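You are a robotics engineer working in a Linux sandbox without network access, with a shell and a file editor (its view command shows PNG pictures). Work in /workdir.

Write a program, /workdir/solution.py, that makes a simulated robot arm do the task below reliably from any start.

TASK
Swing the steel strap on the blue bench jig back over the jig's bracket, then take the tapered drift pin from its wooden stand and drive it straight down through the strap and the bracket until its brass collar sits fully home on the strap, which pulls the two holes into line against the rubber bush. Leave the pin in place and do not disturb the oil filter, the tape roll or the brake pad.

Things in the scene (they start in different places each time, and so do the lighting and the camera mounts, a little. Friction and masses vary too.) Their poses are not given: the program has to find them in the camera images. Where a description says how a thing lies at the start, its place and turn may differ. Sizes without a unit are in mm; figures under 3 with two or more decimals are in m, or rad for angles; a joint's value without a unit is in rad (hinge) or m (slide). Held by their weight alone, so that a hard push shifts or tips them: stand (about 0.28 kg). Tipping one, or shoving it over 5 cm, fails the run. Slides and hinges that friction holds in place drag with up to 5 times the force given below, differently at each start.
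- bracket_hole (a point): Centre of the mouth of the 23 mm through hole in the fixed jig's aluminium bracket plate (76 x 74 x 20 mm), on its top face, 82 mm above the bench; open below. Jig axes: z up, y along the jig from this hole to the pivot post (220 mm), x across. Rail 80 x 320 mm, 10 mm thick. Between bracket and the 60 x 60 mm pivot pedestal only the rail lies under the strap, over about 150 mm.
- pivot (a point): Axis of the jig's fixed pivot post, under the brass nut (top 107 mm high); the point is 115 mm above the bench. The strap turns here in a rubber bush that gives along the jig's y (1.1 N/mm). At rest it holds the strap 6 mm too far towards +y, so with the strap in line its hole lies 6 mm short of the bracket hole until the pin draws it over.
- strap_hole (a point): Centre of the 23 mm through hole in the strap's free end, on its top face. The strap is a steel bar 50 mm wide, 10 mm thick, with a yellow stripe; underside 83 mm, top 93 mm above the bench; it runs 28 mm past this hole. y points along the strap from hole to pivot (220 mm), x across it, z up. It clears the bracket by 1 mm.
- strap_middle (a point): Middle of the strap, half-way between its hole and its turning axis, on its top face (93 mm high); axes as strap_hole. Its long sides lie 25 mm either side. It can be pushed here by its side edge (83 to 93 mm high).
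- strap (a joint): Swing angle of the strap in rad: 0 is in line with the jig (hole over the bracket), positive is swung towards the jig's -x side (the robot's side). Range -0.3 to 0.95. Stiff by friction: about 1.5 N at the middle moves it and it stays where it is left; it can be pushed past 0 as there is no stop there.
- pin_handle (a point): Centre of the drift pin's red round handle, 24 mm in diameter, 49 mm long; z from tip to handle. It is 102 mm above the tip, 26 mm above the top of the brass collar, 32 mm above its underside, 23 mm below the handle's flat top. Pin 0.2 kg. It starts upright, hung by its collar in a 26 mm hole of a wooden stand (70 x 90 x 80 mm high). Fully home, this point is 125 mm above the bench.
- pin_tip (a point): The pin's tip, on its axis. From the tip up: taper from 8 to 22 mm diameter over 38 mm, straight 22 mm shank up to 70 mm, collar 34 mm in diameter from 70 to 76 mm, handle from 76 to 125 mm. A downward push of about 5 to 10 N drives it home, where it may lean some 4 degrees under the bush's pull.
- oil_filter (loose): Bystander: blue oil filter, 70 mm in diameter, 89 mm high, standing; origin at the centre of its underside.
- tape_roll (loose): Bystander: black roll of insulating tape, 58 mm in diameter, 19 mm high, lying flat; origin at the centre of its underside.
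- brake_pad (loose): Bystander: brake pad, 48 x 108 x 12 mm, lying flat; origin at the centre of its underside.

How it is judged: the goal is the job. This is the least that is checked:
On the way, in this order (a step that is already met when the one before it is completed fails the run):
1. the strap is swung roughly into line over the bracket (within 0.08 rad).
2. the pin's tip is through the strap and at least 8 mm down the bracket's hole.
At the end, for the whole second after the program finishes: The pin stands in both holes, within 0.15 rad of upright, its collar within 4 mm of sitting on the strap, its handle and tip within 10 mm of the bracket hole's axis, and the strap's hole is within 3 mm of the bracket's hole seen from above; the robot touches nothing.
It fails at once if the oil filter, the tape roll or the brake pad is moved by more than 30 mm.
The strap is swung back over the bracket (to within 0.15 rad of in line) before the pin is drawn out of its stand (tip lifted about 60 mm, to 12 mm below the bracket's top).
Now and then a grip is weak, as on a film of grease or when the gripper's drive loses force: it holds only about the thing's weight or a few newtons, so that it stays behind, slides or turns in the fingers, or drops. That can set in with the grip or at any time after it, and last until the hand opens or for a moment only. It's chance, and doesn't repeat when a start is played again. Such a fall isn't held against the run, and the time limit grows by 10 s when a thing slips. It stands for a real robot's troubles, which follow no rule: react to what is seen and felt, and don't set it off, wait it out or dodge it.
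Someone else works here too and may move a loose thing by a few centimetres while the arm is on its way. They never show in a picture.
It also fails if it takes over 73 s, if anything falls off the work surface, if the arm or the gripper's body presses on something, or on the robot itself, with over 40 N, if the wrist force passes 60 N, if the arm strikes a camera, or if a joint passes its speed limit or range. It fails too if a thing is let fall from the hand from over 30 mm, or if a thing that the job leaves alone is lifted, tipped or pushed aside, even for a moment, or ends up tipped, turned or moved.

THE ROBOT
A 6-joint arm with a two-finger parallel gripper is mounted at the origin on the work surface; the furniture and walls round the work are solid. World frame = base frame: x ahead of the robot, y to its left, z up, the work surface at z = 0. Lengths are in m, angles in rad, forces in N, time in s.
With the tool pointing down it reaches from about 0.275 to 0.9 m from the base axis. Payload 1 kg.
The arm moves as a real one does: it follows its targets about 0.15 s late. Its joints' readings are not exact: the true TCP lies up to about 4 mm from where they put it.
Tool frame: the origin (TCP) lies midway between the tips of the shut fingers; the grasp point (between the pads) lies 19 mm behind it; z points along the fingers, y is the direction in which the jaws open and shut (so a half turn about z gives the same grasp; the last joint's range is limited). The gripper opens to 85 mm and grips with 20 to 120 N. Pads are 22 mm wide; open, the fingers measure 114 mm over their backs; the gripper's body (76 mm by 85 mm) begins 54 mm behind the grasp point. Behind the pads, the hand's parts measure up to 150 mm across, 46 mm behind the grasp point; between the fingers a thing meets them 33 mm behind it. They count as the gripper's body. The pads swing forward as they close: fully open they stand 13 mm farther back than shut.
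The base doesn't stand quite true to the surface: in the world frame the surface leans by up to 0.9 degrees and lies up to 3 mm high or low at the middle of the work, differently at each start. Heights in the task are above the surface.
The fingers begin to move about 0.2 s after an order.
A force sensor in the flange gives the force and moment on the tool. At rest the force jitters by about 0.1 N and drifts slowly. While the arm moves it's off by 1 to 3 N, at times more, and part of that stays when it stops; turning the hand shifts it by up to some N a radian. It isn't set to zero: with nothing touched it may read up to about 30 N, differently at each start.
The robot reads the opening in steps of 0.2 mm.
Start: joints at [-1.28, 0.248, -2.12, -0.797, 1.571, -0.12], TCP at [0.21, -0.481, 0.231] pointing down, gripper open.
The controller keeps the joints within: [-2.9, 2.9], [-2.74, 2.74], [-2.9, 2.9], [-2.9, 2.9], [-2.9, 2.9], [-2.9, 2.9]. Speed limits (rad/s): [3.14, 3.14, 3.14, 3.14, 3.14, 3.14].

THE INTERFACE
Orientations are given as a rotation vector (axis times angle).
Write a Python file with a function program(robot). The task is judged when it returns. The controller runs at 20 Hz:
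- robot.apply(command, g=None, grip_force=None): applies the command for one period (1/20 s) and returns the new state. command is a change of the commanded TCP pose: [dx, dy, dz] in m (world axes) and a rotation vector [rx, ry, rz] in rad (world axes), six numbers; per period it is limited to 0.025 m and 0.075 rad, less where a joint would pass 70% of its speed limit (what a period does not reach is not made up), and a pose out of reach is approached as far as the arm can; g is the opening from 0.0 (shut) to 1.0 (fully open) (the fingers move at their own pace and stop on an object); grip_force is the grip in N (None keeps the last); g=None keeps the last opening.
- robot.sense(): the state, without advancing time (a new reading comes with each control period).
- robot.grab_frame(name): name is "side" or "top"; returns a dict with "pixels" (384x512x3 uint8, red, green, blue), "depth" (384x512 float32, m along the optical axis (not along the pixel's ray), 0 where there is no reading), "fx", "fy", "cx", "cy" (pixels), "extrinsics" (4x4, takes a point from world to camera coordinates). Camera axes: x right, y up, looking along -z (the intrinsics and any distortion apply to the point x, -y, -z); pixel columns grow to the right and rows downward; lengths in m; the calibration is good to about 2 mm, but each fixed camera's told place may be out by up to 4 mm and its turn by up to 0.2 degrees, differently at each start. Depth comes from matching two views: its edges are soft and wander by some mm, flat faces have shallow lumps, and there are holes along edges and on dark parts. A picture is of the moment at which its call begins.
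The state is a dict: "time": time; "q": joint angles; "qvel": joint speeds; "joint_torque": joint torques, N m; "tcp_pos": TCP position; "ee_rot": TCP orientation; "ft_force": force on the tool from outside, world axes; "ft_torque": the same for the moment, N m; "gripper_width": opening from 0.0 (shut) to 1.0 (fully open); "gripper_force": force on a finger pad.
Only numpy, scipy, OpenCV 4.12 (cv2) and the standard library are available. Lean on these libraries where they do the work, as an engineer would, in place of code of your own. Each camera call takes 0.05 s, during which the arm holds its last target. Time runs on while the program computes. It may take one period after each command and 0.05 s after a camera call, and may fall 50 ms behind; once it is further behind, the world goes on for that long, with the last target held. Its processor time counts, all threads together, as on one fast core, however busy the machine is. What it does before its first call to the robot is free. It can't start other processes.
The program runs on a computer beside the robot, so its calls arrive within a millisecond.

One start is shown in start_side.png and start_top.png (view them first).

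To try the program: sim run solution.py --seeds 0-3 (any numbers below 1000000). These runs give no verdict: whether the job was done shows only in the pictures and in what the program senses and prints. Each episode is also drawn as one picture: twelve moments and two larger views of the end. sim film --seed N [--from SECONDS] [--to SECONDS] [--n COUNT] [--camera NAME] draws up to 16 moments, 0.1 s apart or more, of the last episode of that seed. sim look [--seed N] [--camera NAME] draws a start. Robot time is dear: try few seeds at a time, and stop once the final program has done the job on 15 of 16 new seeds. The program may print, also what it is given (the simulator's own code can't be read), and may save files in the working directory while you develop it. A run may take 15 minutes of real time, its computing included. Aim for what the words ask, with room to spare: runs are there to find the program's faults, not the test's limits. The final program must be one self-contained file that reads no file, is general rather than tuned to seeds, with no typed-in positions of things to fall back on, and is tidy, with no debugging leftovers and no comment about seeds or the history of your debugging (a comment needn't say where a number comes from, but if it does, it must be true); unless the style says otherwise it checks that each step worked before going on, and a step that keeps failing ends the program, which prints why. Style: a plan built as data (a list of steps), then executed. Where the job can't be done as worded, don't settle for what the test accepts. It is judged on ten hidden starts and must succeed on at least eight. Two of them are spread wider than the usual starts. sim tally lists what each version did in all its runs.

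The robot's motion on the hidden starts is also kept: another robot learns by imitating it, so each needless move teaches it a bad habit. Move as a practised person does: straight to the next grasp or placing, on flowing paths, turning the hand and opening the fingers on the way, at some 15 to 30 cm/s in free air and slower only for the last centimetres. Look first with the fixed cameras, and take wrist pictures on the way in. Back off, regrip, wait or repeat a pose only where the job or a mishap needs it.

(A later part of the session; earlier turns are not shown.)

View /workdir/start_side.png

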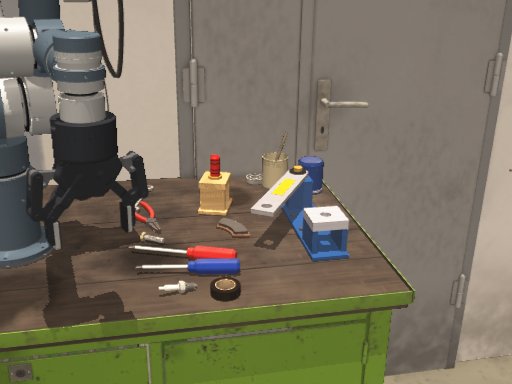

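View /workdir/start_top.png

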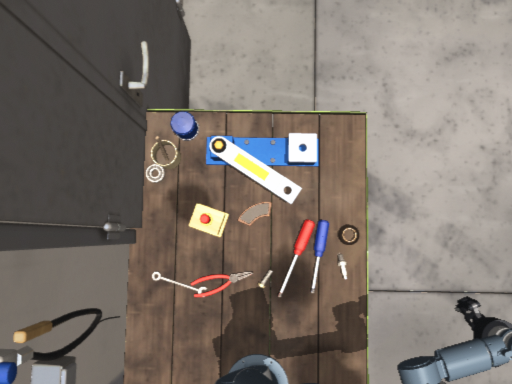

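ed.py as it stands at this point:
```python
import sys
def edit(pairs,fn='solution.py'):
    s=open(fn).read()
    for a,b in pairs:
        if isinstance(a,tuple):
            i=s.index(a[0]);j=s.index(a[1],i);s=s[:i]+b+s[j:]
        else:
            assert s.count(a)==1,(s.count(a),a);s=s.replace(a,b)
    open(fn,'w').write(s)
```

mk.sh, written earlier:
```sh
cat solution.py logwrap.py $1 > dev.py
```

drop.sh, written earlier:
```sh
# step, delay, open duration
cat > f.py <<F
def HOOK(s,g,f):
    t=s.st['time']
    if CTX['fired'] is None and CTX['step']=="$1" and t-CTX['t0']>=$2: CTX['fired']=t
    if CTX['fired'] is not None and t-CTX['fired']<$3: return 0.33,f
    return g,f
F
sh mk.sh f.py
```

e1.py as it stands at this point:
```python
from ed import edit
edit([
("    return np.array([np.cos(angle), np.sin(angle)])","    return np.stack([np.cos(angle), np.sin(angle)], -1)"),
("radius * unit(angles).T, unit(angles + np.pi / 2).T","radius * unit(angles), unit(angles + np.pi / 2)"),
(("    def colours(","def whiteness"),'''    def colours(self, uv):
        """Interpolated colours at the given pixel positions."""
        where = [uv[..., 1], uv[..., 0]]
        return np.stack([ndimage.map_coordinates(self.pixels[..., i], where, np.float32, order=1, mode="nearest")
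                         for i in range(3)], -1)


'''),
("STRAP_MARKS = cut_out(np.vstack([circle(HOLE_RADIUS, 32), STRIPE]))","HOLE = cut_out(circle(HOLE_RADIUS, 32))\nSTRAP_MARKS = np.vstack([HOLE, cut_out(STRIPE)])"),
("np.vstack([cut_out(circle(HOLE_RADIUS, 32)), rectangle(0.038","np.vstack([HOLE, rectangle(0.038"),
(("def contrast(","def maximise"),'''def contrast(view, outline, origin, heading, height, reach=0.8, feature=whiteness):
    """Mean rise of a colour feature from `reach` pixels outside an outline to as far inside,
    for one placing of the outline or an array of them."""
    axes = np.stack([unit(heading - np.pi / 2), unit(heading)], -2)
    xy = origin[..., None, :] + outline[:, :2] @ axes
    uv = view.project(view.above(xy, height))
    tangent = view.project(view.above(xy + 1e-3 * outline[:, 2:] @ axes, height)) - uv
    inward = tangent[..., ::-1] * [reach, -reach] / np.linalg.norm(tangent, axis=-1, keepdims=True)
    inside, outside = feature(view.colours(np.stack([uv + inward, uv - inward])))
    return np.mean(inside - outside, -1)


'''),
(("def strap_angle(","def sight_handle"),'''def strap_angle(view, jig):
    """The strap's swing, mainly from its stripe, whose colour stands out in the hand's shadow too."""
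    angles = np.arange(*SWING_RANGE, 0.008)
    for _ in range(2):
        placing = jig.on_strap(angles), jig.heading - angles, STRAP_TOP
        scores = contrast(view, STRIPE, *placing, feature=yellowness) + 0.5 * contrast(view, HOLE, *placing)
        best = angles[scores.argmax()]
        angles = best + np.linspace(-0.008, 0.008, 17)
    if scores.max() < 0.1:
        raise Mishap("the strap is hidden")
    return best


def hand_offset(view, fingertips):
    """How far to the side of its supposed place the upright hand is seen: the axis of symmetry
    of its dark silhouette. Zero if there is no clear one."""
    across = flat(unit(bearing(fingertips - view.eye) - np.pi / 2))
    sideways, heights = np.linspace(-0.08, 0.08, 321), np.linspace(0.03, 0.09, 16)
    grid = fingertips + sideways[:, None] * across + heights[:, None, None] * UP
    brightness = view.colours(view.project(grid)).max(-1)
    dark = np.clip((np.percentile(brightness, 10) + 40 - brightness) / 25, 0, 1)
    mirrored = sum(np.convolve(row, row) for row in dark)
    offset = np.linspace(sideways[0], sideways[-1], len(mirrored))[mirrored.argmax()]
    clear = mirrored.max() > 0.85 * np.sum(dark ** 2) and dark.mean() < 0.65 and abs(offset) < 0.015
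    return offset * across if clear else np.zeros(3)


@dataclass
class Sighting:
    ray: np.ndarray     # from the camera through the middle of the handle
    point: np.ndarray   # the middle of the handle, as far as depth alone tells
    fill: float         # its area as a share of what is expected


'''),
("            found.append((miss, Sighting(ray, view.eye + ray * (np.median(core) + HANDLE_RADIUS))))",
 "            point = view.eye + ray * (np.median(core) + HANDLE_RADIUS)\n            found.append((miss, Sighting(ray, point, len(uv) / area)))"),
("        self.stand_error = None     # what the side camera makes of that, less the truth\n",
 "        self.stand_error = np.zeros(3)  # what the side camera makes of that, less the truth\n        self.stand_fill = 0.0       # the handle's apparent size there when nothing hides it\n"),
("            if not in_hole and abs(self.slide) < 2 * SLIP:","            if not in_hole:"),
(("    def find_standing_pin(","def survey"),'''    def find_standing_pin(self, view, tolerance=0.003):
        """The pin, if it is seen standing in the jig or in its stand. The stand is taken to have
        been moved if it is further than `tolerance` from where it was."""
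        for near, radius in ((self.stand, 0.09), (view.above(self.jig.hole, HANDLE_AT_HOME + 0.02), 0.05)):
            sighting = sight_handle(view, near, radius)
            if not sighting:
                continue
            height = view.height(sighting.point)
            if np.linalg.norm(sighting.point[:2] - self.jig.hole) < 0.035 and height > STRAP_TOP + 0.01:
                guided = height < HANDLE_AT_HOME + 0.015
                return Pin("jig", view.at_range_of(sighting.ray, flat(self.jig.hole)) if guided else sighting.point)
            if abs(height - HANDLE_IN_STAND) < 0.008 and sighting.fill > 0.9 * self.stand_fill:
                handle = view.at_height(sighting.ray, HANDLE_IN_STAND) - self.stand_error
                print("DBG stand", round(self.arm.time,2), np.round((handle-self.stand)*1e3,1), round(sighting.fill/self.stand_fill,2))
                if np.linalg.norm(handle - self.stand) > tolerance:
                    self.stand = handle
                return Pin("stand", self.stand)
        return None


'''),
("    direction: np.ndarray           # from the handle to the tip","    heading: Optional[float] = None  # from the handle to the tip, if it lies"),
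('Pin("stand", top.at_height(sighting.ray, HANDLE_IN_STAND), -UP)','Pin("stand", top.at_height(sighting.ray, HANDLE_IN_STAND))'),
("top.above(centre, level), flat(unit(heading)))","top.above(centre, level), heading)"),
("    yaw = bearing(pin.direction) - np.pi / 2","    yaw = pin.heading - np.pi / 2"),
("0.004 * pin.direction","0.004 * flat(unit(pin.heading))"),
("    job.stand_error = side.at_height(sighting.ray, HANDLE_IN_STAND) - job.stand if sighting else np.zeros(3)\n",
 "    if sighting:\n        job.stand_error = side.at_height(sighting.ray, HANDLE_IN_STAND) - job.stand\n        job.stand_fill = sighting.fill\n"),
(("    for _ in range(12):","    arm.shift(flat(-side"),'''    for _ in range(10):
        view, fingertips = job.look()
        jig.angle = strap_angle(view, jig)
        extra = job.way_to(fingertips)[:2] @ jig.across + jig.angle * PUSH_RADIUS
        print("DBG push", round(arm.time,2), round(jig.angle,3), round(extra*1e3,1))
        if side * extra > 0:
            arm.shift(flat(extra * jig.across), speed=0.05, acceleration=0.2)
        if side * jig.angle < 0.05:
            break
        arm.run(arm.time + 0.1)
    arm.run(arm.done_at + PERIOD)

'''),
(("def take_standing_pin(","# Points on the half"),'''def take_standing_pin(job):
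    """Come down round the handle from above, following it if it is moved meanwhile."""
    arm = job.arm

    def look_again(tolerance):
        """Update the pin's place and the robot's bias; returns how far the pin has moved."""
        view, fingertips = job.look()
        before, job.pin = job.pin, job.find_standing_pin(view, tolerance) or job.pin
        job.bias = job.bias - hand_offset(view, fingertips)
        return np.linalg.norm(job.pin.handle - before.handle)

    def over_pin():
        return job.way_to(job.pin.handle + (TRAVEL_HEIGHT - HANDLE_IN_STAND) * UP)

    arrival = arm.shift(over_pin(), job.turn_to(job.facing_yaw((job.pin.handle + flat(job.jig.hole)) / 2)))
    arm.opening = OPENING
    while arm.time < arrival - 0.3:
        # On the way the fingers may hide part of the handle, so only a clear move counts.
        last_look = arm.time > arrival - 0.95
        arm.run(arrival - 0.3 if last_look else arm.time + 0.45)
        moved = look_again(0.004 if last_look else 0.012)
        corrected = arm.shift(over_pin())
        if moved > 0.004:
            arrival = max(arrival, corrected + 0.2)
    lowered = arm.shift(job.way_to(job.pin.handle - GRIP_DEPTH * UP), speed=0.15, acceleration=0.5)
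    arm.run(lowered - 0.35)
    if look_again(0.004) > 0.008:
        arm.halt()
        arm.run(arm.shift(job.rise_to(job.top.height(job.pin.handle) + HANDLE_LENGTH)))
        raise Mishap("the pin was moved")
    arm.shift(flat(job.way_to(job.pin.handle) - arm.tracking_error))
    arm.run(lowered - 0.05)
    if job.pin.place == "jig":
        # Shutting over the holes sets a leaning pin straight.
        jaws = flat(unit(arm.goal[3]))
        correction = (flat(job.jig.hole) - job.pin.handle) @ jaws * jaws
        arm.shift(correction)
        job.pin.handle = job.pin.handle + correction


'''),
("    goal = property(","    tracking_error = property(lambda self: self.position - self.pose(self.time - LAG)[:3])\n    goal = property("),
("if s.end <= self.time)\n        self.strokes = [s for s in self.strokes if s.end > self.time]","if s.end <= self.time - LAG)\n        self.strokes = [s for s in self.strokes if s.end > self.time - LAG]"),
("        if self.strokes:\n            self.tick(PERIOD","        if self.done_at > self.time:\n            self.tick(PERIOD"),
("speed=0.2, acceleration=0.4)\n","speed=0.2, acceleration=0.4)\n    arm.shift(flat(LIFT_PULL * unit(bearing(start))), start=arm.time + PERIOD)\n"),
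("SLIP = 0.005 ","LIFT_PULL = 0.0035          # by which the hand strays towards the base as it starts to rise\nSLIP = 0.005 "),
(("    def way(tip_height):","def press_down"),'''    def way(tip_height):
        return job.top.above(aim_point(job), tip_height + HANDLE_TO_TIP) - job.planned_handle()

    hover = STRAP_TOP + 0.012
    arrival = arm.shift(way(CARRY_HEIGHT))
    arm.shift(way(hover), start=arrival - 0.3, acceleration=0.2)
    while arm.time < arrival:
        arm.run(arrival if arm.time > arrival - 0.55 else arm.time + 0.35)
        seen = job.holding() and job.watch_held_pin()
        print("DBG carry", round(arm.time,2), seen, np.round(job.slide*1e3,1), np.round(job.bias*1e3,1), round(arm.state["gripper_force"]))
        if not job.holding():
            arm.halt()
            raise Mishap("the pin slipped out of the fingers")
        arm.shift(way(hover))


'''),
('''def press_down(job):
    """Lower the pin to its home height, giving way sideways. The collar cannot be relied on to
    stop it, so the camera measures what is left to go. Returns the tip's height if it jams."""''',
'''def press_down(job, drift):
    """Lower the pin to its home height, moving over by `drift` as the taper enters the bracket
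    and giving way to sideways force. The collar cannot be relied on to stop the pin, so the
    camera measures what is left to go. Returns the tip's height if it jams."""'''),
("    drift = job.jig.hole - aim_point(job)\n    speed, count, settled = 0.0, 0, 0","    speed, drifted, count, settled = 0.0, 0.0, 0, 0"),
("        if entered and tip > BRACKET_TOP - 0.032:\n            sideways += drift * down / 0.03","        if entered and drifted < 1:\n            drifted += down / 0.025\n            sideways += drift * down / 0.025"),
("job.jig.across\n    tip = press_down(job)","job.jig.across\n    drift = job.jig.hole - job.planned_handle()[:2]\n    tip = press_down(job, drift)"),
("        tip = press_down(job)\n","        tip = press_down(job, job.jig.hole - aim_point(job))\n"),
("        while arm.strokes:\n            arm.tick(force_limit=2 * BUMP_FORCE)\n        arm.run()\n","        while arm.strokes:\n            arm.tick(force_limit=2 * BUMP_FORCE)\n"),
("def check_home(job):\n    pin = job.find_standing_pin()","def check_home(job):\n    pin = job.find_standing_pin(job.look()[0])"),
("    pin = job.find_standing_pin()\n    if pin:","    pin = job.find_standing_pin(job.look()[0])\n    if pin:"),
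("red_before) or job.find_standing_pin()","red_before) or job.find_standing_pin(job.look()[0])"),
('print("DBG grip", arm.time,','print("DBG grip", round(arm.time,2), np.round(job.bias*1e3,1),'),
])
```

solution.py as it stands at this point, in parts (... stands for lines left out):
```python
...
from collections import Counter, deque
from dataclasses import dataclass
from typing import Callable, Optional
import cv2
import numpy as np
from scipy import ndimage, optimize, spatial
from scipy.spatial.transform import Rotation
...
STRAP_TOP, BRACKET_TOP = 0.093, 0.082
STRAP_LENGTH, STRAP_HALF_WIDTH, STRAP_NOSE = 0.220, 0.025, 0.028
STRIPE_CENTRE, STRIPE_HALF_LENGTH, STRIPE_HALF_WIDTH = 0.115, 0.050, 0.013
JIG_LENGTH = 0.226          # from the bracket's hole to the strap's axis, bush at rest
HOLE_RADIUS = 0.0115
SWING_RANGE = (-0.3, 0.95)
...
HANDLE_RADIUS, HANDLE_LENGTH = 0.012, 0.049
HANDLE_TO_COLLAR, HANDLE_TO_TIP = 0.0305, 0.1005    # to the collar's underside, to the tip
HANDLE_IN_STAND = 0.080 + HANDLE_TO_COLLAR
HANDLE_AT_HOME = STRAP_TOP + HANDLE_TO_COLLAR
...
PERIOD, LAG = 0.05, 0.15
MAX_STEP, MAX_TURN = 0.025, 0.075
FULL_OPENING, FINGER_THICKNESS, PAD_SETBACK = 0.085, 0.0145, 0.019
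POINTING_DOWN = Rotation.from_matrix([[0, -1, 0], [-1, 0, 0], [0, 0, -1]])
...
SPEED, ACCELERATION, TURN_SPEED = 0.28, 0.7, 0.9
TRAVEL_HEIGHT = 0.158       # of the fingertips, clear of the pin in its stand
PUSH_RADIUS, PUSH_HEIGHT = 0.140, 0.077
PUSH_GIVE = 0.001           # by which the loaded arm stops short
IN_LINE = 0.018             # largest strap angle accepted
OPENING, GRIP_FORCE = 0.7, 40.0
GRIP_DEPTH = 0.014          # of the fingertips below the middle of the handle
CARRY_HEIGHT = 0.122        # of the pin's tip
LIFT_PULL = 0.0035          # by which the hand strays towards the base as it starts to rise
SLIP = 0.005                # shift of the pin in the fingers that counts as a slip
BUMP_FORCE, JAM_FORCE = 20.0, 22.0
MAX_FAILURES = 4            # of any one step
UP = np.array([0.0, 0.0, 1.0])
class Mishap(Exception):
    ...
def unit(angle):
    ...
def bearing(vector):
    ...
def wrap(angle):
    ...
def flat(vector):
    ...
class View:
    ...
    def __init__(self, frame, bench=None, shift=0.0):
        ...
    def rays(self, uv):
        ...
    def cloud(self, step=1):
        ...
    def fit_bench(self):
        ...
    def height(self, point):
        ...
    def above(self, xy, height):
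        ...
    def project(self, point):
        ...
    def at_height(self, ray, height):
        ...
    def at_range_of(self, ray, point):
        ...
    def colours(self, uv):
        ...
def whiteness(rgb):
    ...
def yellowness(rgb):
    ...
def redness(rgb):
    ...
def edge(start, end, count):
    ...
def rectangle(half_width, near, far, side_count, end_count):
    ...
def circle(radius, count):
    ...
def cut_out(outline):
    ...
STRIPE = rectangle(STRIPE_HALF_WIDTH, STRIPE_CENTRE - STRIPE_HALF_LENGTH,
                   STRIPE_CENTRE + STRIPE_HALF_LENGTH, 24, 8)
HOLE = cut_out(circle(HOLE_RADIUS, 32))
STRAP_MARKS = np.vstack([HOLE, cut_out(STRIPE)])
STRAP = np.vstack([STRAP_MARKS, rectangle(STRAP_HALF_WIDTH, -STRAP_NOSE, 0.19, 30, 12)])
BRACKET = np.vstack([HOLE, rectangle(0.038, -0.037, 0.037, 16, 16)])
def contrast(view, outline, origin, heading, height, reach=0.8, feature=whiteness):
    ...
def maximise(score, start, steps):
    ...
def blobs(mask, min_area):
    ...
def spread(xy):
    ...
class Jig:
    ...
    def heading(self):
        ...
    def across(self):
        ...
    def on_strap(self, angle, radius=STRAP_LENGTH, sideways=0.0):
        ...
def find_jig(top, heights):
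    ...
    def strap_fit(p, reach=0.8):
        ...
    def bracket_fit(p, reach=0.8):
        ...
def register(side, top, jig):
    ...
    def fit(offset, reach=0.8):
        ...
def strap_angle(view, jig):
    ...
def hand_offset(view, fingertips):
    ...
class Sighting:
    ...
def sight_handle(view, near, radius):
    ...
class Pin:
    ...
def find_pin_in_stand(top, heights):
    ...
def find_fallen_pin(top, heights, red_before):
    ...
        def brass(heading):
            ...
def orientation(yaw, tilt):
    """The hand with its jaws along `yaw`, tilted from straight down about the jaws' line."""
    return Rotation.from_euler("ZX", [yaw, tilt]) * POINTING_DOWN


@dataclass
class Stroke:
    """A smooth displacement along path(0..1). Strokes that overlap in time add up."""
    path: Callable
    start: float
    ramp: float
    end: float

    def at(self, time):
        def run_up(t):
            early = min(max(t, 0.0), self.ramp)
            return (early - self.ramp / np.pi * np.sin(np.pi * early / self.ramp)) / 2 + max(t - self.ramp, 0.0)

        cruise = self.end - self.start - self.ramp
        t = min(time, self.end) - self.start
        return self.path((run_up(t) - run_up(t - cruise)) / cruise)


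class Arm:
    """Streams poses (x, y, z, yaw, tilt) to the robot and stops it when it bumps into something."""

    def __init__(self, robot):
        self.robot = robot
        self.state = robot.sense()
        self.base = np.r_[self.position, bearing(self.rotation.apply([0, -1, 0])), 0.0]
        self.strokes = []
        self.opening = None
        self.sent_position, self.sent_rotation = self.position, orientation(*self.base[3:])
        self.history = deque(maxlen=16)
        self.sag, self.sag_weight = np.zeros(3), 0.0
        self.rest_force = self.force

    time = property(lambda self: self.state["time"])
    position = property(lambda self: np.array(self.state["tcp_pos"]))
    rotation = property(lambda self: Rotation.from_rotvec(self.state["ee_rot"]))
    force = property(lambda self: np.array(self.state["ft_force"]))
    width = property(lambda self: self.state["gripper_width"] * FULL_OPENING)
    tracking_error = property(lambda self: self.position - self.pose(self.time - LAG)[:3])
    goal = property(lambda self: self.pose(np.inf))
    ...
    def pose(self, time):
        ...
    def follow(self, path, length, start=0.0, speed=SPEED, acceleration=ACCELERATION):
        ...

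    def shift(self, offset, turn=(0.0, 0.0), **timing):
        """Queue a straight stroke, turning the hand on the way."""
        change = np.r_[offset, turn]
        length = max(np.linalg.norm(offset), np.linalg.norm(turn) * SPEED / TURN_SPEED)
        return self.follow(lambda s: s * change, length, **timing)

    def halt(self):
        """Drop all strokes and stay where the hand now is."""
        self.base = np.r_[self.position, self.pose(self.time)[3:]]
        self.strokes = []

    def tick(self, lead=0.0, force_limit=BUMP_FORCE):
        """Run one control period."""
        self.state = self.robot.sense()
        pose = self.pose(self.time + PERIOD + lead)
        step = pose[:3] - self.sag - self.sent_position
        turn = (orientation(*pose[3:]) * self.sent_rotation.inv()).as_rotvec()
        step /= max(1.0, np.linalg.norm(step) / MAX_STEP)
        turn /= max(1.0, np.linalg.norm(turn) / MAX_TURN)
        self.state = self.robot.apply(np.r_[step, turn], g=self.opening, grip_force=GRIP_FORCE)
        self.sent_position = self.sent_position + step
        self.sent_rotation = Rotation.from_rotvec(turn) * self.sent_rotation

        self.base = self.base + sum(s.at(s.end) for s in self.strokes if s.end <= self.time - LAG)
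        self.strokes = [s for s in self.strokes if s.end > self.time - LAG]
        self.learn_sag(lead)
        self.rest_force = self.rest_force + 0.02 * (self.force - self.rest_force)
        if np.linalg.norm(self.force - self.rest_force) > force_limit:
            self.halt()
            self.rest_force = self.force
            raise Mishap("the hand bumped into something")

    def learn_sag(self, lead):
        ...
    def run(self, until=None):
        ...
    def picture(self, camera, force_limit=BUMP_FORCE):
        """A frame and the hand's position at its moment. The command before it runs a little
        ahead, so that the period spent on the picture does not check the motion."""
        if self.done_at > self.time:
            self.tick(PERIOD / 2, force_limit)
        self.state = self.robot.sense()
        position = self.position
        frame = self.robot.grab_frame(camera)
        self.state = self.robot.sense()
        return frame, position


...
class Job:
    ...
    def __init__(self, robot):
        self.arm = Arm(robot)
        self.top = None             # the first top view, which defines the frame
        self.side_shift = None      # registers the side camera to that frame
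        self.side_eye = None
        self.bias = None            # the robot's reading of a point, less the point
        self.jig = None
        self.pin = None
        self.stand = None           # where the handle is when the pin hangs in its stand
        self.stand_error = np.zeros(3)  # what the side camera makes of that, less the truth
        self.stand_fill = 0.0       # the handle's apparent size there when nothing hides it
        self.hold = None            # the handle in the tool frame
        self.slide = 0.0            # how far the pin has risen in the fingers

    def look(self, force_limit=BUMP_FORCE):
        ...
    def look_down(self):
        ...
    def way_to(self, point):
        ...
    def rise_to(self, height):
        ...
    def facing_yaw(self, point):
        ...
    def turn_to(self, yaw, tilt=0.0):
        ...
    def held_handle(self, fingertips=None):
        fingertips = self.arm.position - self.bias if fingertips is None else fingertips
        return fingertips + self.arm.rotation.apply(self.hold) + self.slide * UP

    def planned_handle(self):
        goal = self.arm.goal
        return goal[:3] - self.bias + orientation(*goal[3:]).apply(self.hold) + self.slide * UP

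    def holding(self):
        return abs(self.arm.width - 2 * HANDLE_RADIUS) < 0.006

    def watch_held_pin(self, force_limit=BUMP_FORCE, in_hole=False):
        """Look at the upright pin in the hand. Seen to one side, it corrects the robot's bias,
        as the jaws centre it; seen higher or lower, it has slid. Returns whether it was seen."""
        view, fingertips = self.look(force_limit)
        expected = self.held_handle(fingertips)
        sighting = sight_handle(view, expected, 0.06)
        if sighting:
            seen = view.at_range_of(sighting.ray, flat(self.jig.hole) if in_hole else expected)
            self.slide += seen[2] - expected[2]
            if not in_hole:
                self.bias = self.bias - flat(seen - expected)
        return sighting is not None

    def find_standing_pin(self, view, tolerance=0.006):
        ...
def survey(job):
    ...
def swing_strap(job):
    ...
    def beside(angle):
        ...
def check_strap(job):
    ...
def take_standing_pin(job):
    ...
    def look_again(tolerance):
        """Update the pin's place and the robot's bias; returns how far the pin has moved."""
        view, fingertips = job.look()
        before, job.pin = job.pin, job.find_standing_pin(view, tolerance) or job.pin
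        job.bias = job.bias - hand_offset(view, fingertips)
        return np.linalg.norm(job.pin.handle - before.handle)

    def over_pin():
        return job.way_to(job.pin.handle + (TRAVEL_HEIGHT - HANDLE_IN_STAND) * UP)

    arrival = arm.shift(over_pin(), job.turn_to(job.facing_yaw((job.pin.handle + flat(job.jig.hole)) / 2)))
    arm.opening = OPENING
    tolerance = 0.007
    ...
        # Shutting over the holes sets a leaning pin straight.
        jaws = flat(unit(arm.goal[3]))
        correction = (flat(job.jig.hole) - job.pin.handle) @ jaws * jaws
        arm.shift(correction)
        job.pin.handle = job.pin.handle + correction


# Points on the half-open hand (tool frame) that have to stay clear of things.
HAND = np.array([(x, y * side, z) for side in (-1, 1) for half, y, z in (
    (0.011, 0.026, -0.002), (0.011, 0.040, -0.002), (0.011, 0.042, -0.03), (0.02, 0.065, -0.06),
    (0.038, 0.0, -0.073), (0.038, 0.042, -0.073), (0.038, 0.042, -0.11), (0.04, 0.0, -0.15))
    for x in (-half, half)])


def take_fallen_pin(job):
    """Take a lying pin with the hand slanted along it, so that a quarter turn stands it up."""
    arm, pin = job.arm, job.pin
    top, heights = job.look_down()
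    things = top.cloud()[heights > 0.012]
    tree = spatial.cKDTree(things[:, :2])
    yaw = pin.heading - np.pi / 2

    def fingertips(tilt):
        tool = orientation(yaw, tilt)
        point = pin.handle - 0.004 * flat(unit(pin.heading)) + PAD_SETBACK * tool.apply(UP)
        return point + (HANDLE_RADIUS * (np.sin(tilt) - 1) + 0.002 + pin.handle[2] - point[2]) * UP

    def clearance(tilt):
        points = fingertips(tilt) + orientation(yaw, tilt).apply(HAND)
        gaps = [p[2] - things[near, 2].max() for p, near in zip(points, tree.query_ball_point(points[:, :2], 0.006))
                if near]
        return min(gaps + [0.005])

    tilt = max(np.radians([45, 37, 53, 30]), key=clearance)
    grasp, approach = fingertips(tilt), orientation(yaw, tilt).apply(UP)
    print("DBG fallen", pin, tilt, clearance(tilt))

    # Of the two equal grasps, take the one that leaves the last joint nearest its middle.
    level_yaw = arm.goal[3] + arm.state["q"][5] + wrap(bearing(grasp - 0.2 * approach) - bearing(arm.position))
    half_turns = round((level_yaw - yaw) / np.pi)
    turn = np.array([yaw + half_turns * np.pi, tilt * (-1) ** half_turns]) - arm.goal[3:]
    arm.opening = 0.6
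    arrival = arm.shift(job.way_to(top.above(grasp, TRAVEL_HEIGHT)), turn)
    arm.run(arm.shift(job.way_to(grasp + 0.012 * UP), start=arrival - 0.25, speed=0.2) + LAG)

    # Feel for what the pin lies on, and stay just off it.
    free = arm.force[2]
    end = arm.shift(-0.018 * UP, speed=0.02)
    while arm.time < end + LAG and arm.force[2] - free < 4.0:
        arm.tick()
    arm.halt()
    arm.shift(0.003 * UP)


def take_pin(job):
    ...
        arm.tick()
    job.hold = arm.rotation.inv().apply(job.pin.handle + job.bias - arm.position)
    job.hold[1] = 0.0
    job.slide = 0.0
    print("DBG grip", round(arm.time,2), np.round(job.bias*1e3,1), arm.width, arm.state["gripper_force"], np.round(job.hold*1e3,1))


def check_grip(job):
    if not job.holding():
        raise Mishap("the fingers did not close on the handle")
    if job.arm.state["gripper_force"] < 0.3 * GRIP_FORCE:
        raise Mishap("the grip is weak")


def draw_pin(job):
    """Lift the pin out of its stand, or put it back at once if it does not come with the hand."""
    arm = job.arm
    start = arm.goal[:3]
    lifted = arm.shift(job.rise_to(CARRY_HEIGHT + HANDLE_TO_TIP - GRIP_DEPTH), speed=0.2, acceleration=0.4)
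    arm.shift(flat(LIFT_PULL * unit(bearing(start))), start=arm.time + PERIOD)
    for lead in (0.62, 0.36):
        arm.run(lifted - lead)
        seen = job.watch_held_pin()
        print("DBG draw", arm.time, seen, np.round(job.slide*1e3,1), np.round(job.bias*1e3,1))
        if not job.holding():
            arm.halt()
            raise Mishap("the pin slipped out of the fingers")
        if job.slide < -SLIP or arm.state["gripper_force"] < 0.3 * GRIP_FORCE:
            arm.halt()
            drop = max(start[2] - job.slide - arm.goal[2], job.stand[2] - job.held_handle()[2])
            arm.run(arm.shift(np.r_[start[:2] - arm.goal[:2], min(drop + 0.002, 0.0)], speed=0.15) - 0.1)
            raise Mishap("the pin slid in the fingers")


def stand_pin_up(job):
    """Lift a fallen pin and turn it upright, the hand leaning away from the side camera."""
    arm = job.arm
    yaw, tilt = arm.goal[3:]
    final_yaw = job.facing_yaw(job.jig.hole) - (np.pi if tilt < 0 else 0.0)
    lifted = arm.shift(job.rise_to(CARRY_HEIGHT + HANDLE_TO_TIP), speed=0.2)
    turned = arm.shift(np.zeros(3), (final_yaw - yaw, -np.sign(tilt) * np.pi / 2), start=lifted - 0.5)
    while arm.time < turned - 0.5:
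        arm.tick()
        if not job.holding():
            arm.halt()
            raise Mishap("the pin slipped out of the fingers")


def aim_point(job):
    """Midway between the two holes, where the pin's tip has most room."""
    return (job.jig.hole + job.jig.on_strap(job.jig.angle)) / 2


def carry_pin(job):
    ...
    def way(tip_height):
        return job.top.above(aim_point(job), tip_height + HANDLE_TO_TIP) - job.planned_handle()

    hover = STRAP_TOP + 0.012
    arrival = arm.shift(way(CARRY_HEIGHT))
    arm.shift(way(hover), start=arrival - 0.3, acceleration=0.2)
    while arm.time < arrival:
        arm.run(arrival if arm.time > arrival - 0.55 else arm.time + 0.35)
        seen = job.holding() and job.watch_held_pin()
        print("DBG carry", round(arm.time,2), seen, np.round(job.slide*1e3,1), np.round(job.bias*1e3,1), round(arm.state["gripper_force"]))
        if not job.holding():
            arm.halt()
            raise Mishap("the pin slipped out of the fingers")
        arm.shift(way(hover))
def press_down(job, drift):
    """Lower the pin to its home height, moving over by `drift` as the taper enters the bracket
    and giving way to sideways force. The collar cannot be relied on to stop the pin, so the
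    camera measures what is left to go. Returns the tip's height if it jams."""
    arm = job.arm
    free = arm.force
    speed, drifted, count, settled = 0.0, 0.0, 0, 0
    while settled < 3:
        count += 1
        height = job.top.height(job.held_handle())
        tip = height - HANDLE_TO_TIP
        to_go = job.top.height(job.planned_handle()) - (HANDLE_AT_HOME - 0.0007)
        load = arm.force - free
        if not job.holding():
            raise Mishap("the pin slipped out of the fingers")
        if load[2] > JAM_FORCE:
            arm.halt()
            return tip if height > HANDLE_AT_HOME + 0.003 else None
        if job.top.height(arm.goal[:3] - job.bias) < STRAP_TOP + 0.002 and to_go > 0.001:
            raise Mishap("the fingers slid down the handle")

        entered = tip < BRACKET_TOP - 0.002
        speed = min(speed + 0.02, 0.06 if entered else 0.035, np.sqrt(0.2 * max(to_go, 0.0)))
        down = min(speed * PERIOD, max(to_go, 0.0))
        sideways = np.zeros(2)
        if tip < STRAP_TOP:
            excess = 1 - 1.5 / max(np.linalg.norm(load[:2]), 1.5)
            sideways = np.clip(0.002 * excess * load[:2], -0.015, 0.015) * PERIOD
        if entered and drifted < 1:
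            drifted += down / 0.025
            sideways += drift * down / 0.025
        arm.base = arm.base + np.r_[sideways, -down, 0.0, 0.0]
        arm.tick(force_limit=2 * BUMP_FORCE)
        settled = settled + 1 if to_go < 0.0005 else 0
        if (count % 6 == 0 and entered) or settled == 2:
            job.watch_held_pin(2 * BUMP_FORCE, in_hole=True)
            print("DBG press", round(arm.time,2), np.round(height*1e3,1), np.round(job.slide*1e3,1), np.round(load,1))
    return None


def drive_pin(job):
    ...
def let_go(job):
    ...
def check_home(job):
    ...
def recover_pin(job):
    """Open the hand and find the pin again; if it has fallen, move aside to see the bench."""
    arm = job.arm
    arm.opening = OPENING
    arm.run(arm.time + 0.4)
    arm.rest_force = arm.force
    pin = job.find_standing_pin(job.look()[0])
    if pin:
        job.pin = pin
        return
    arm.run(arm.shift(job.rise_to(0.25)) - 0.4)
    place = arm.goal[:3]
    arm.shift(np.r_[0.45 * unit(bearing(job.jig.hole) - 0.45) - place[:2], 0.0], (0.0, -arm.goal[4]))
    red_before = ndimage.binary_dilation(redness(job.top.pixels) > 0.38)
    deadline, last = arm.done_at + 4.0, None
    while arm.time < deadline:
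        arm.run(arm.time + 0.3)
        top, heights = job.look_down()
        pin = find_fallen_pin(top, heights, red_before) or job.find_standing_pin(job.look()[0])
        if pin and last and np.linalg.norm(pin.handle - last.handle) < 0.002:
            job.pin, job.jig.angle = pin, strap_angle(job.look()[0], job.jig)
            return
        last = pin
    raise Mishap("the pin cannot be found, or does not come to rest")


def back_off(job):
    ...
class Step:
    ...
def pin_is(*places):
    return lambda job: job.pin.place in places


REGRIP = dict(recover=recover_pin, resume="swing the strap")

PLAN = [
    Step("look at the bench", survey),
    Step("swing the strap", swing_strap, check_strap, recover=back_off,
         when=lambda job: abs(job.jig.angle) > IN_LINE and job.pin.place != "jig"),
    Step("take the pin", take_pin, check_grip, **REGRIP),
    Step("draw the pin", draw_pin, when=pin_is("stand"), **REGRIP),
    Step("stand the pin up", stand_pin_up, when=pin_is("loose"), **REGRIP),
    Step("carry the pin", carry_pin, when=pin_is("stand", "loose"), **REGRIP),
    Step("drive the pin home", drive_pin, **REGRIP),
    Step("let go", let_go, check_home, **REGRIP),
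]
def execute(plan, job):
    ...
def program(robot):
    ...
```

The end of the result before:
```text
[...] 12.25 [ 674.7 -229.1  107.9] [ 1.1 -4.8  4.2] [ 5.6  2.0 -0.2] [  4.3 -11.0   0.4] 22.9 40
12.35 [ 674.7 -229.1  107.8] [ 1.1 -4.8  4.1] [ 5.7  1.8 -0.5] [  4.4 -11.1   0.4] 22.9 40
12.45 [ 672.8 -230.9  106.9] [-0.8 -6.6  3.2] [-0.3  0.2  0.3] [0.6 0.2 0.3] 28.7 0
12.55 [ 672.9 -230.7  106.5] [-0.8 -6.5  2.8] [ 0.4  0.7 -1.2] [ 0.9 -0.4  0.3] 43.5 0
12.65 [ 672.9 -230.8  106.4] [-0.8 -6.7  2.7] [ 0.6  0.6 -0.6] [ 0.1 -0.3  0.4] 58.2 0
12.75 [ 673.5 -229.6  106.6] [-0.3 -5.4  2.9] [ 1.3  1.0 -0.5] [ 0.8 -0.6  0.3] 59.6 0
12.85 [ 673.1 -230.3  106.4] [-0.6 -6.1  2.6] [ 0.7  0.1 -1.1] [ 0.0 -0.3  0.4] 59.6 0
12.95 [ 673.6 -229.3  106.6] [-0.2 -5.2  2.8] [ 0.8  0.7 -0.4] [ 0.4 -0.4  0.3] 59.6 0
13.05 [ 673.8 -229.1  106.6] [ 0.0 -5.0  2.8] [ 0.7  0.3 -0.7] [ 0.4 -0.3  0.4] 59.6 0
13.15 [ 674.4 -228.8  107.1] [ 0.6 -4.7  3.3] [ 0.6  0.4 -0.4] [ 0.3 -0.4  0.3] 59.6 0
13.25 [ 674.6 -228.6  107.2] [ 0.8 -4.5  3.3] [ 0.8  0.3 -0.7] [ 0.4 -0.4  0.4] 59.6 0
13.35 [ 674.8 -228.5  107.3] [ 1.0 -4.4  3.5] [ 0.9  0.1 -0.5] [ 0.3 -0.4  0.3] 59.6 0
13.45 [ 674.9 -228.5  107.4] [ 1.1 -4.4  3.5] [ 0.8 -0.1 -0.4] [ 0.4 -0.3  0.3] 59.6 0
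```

```bash
cd /workdir; cat > e3.py <<'E'
from ed import edit
edit([
("    tracking_error = property(lambda self: self.position - self.pose(self.time - LAG)[:3])\n",""),
("if s.end <= self.time - LAG)\n        self.strokes = [s for s in self.strokes if s.end > self.time - LAG]","if s.end <= self.time)\n        self.strokes = [s for s in self.strokes if s.end > self.time]"),
("        if self.done_at > self.time:\n            self.tick(PERIOD","        if self.strokes:\n            self.tick(PERIOD"),
('''    def halt(self):
        """Drop all strokes and stay where the hand now is."""
        self.base = np.r_[self.position, self.pose(self.time)[3:]]
        self.strokes = []
''','''    def brake(self):
        """Drop all strokes; the hand runs on to the last target sent."""
        self.base, self.strokes = self.pose(self.time), []

    def halt(self):
        """Drop all strokes and stay where the hand now is."""
        self.brake()
        self.base[:3] = self.position
'''),
("        self.arm = Arm(robot)\n","        self.arm = Arm(robot)\n        self.lookout = self.arm.position    # where the arm hides nothing from the cameras\n"),
(("    def holding(self):","    def watch_held_pin"),'''    def require_pin_in_hand(self):
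        if abs(self.arm.width - 2 * HANDLE_RADIUS) > 0.006:
            self.arm.brake()
            raise Mishap("the handle is not between the fingers")

    def grip_is_weak(self):
        return self.arm.state["gripper_force"] < 0.3 * GRIP_FORCE

'''),
(("    def over_pin():","# Points on the half"),'''    def way_over():
        return job.way_to(job.pin.handle + (TRAVEL_HEIGHT - HANDLE_IN_STAND) * UP)

    arm.opening = OPENING
    if np.linalg.norm(way_over()[:2]) > 0.01 or abs(arm.goal[4]) > 0.01:
        arrival = arm.shift(way_over(), job.turn_to(job.facing_yaw((job.pin.handle + flat(job.jig.hole)) / 2)))
        tolerance = 0.007
        while arm.time < arrival - 0.3:
            # On the way the fingers may hide part of the handle, so only a clear move counts.
            last_look = arm.time > arrival - 0.95
            arm.run(arrival - 0.3 if last_look else arm.time + 0.45)
            moved = look_again(tolerance if last_look else 0.012)
            corrected = arm.shift(way_over())
            if moved > 0.007:
                arrival, tolerance = max(arrival, corrected + 0.3), 0.001

    lowered = arm.shift(job.way_to(job.pin.handle - GRIP_DEPTH * UP), speed=0.15, acceleration=0.5)
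    arm.run(lowered - 0.35)
    if look_again(0.009) > 0.009:
        arm.halt()
        arm.run(arm.shift(job.rise_to(job.top.height(job.pin.handle) + HANDLE_LENGTH)))
        raise Mishap("the pin was moved")
    arm.shift(flat(job.way_to(job.pin.handle)))
    arm.run(lowered - 0.05)
    if job.pin.place == "jig":
        # Shutting over the holes sets a leaning pin straight.
        jaws = flat(unit(arm.goal[3]))
        correction = (flat(job.jig.hole) - job.pin.handle) @ jaws * jaws
        arm.shift(correction)
        job.pin.handle = job.pin.handle + correction


'''),
("""    things = top.cloud()[heights > 0.012]
""","""    on_robot = ndimage.binary_dilation(heights > 0.15, iterations=6)
    things = top.cloud()[(heights > 0.012) & ~on_robot]
    lengthwise = (things - pin.handle)[:, :2] @ unit(pin.heading)
    crosswise = (things - pin.handle)[:, :2] @ unit(pin.heading + np.pi / 2)
    things = things[(np.abs(crosswise) > 0.022) | (lengthwise < -0.035) | (lengthwise > HANDLE_TO_TIP)]
"""),
("0.004 * flat(unit(pin.heading))","0.002 * flat(unit(pin.heading))"),
("arm.opening = 0.6\n","arm.opening = 0.56\n"),
(("def check_grip(","def aim_point"),'''def check_grip(job):
    job.require_pin_in_hand()
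    if job.grip_is_weak():
        raise Mishap("the grip is weak")


def draw_pin(job):
    """Lift the pin out of its stand, or put it back at once if it does not come with the hand."""
    arm = job.arm
    start = arm.goal[:3]
    lifted = arm.shift(job.rise_to(CARRY_HEIGHT + HANDLE_TO_TIP - GRIP_DEPTH), speed=0.2, acceleration=0.4)
    arm.shift(flat(LIFT_PULL * unit(bearing(start))))
    for lead in (0.62, 0.36):
        arm.run(lifted - lead)
        seen = job.watch_held_pin()
        print("DBG draw", round(arm.time,2), seen, np.round(job.slide*1e3,1), np.round(job.bias*1e3,1))
        job.require_pin_in_hand()
        if job.slide < -SLIP or job.grip_is_weak():
            arm.halt()
            back = start - arm.goal[:3]
            back[2] = min(back[2] - job.slide + 0.002, 0.0)
            arm.run(arm.shift(back, speed=0.15))
            raise Mishap("the pin slid in the fingers")


def stand_pin_up(job):
    """Lift a fallen pin and turn it upright, the hand leaning away from the side camera."""
    arm = job.arm
    yaw, tilt = arm.goal[3:]
    final_yaw = job.facing_yaw(job.jig.hole) - (np.pi if tilt < 0 else 0.0)
    lifted = arm.shift(job.rise_to(CARRY_HEIGHT + HANDLE_TO_TIP + 0.01), speed=0.2)
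    turned = arm.shift(np.zeros(3), (final_yaw - yaw, -np.sign(tilt) * np.pi / 2), start=lifted - 0.5)
    while arm.time < turned - 0.5:
        arm.tick()
        job.require_pin_in_hand()


'''),
("""        seen = job.holding() and job.watch_held_pin()
""","""        job.require_pin_in_hand()
        seen = job.watch_held_pin()
"""),
("""        if not job.holding():
            arm.halt()
            raise Mishap("the pin slipped out of the fingers")
        arm.shift(way(hover))""","        arm.shift(way(hover))"),
("""        if not job.holding():
            raise Mishap("the pin slipped out of the fingers")
""","        job.require_pin_in_hand()\n"),
("0.002 * excess","0.003 * excess"),
("""    arm.run(arm.shift(job.rise_to(0.25)) - 0.4)
    place = arm.goal[:3]
    arm.shift(np.r_[0.45 * unit(bearing(job.jig.hole) - 0.45) - place[:2], 0.0], (0.0, -arm.goal[4]))
""","""    arm.run(arm.shift((job.lookout - arm.goal[:3])[2] * UP) - 0.4)
    arm.shift(flat(job.lookout - arm.goal[:3]), (0.0, -arm.goal[4]))
"""),
("""            job.pin, job.jig.angle = pin, strap_angle(job.look()[0], job.jig)
            return""","""            arm.brake()
            job.pin, job.jig.angle = pin, strap_angle(job.look()[0], job.jig)
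            return"""),
])
E
python3 e3.py
F='DBG \(push\|stand\|carry\)\|peaks_\|1 run'
sh drop.sh "draw the pin" 0.0 0.35; sim run dev.py --seeds 9 | grep -v "$F"
sh drop.sh "drive the pin home" 0.55 0.3; sim run dev.py --seeds 10 | grep -v "$F"
cat > f.py <<'E'
def PRE(name, job):
    if name=="take the pin" and CTX['n'][name]==1:
        job.stand=job.stand+np.array([.025,-.025,0]); job.pin.handle=job.stand
    if name=="carry the pin" and CTX['n'][name]==1:
        job.bias=job.bias+np.array([-.002,-.008,0])
E
sh mk.sh f.py;  sim run dev.py --seeds 11 | grep -v "DBG \(push\|carry\)"; sim tally | tail -4
```

```text
seed 9: ran (9.31 s, 0.06 s of it while the program computed)
  peaks (forces smoothed over 0.04 s; joint_speed as a share of its limit): {'wrist_N': 52.75, 'joint_speed': 0.39}
  printed:
    DBG strap 0.003
    DBG grip 7.21 [-3.5  1.5 -1.1] 0.02290222482435597 39.36700822901912 [  1.1   0.  -12.7]
    DBG draw 7.76 True -20.7 [-3.5  1.5 -1.1]
    8.0 s, draw the pin: the hand bumped into something
    Stopped: no recovery from 'draw the pin': the hand bumped into something.
    log 10908
seed 9 drawn, picture: /workdir/pics/film_21_9.png
seed 10: ran (15.18 s, 0.13 s of it while the program computed)
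  peaks (forces smoothed over 0.04 s; joint_speed as a share of its limit): {'wrist_N': 4.97, 'joint_speed': 0.29}
  printed:
    DBG strap 0.001
    DBG grip 7.06 [1.5 2.  2.2] 0.02290222482435597 39.52795737339329 [  1.    0.  -13.5]
    DBG draw 7.61 True -1.9 [1.7 2.  2.2]
    DBG draw 7.86 True -1.6 [1.4 2.  2.2]
    DBG press 11.21 169.7 -42.5 [0.4 0.3 2.7]
    11.2 s, drive the pin home: the handle is not between the fingers
    DBG grip 12.71 [1.9 1.8 2.2] 0.023096311475409838 39.1313561797142 [  0.1   0.  -13.6]
    DBG press 12.86 117.4 0.1 [-0.3  0.2  0.2]
    DBG home -6.1 [ 0.5 -0.2]
    Done: the pin is home.
    log 94222
seed 10 drawn, picture: /workdir/pics/film_22_10.png
seed 11: ran (12.36 s, 0.06 s of it while the program computed)
  peaks (forces smoothed over 0.04 s; joint_speed as a share of its limit): {'wrist_N': 23.83, 'joint_speed': 0.29}
  printed:
    DBG strap -0.008
    DBG stand 4.96 [-25.   24.9   0. ] 0.98
    DBG stand 5.51 [ 1.3 -0.2  0. ] 1.0
    DBG stand 5.96 [ 1.3 -0.2  0. ] 1.0
    DBG grip 6.66 [7.4 0.9 2.6] 0.02290222482435597 39.2122047644807 [  0.8   0.  -13.5]
    DBG draw 7.21 True -2.7 [7.5 0.8 2.6]
    DBG draw 7.46 True -2.8 [7.4 0.9 2.6]
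    DBG press 10.51 171.2 -4.0 [-1.2  1.1  6.7]
    DBG press 10.86 156.5 -3.2 [-3.4  5.3 15.5]
    11.0 s, drive the pin home: the pin does not go in
    Stopped: no recovery from 'drive the pin home': the hand bumped into something.
    log 97616
seed 11 drawn, picture: /workdir/pics/film_23_11.png
1 run
version 8, dev.py: 1 runs, on seeds 9; peak wrist force 53 N, highest fall 1 mm, largest shift of a thing to be left alone 7 mm
version 9, dev.py: 1 runs, on seeds 10; peak wrist force 5 N, highest fall 17 mm, largest shift of a thing to be left alone 0 mm
version 10, dev.py: 1 runs, on seeds 11; peak wrist force 24 N, highest fall 4 mm, largest shift of a thing to be left alone 0 mm
The program as it stands hasn't run.
```

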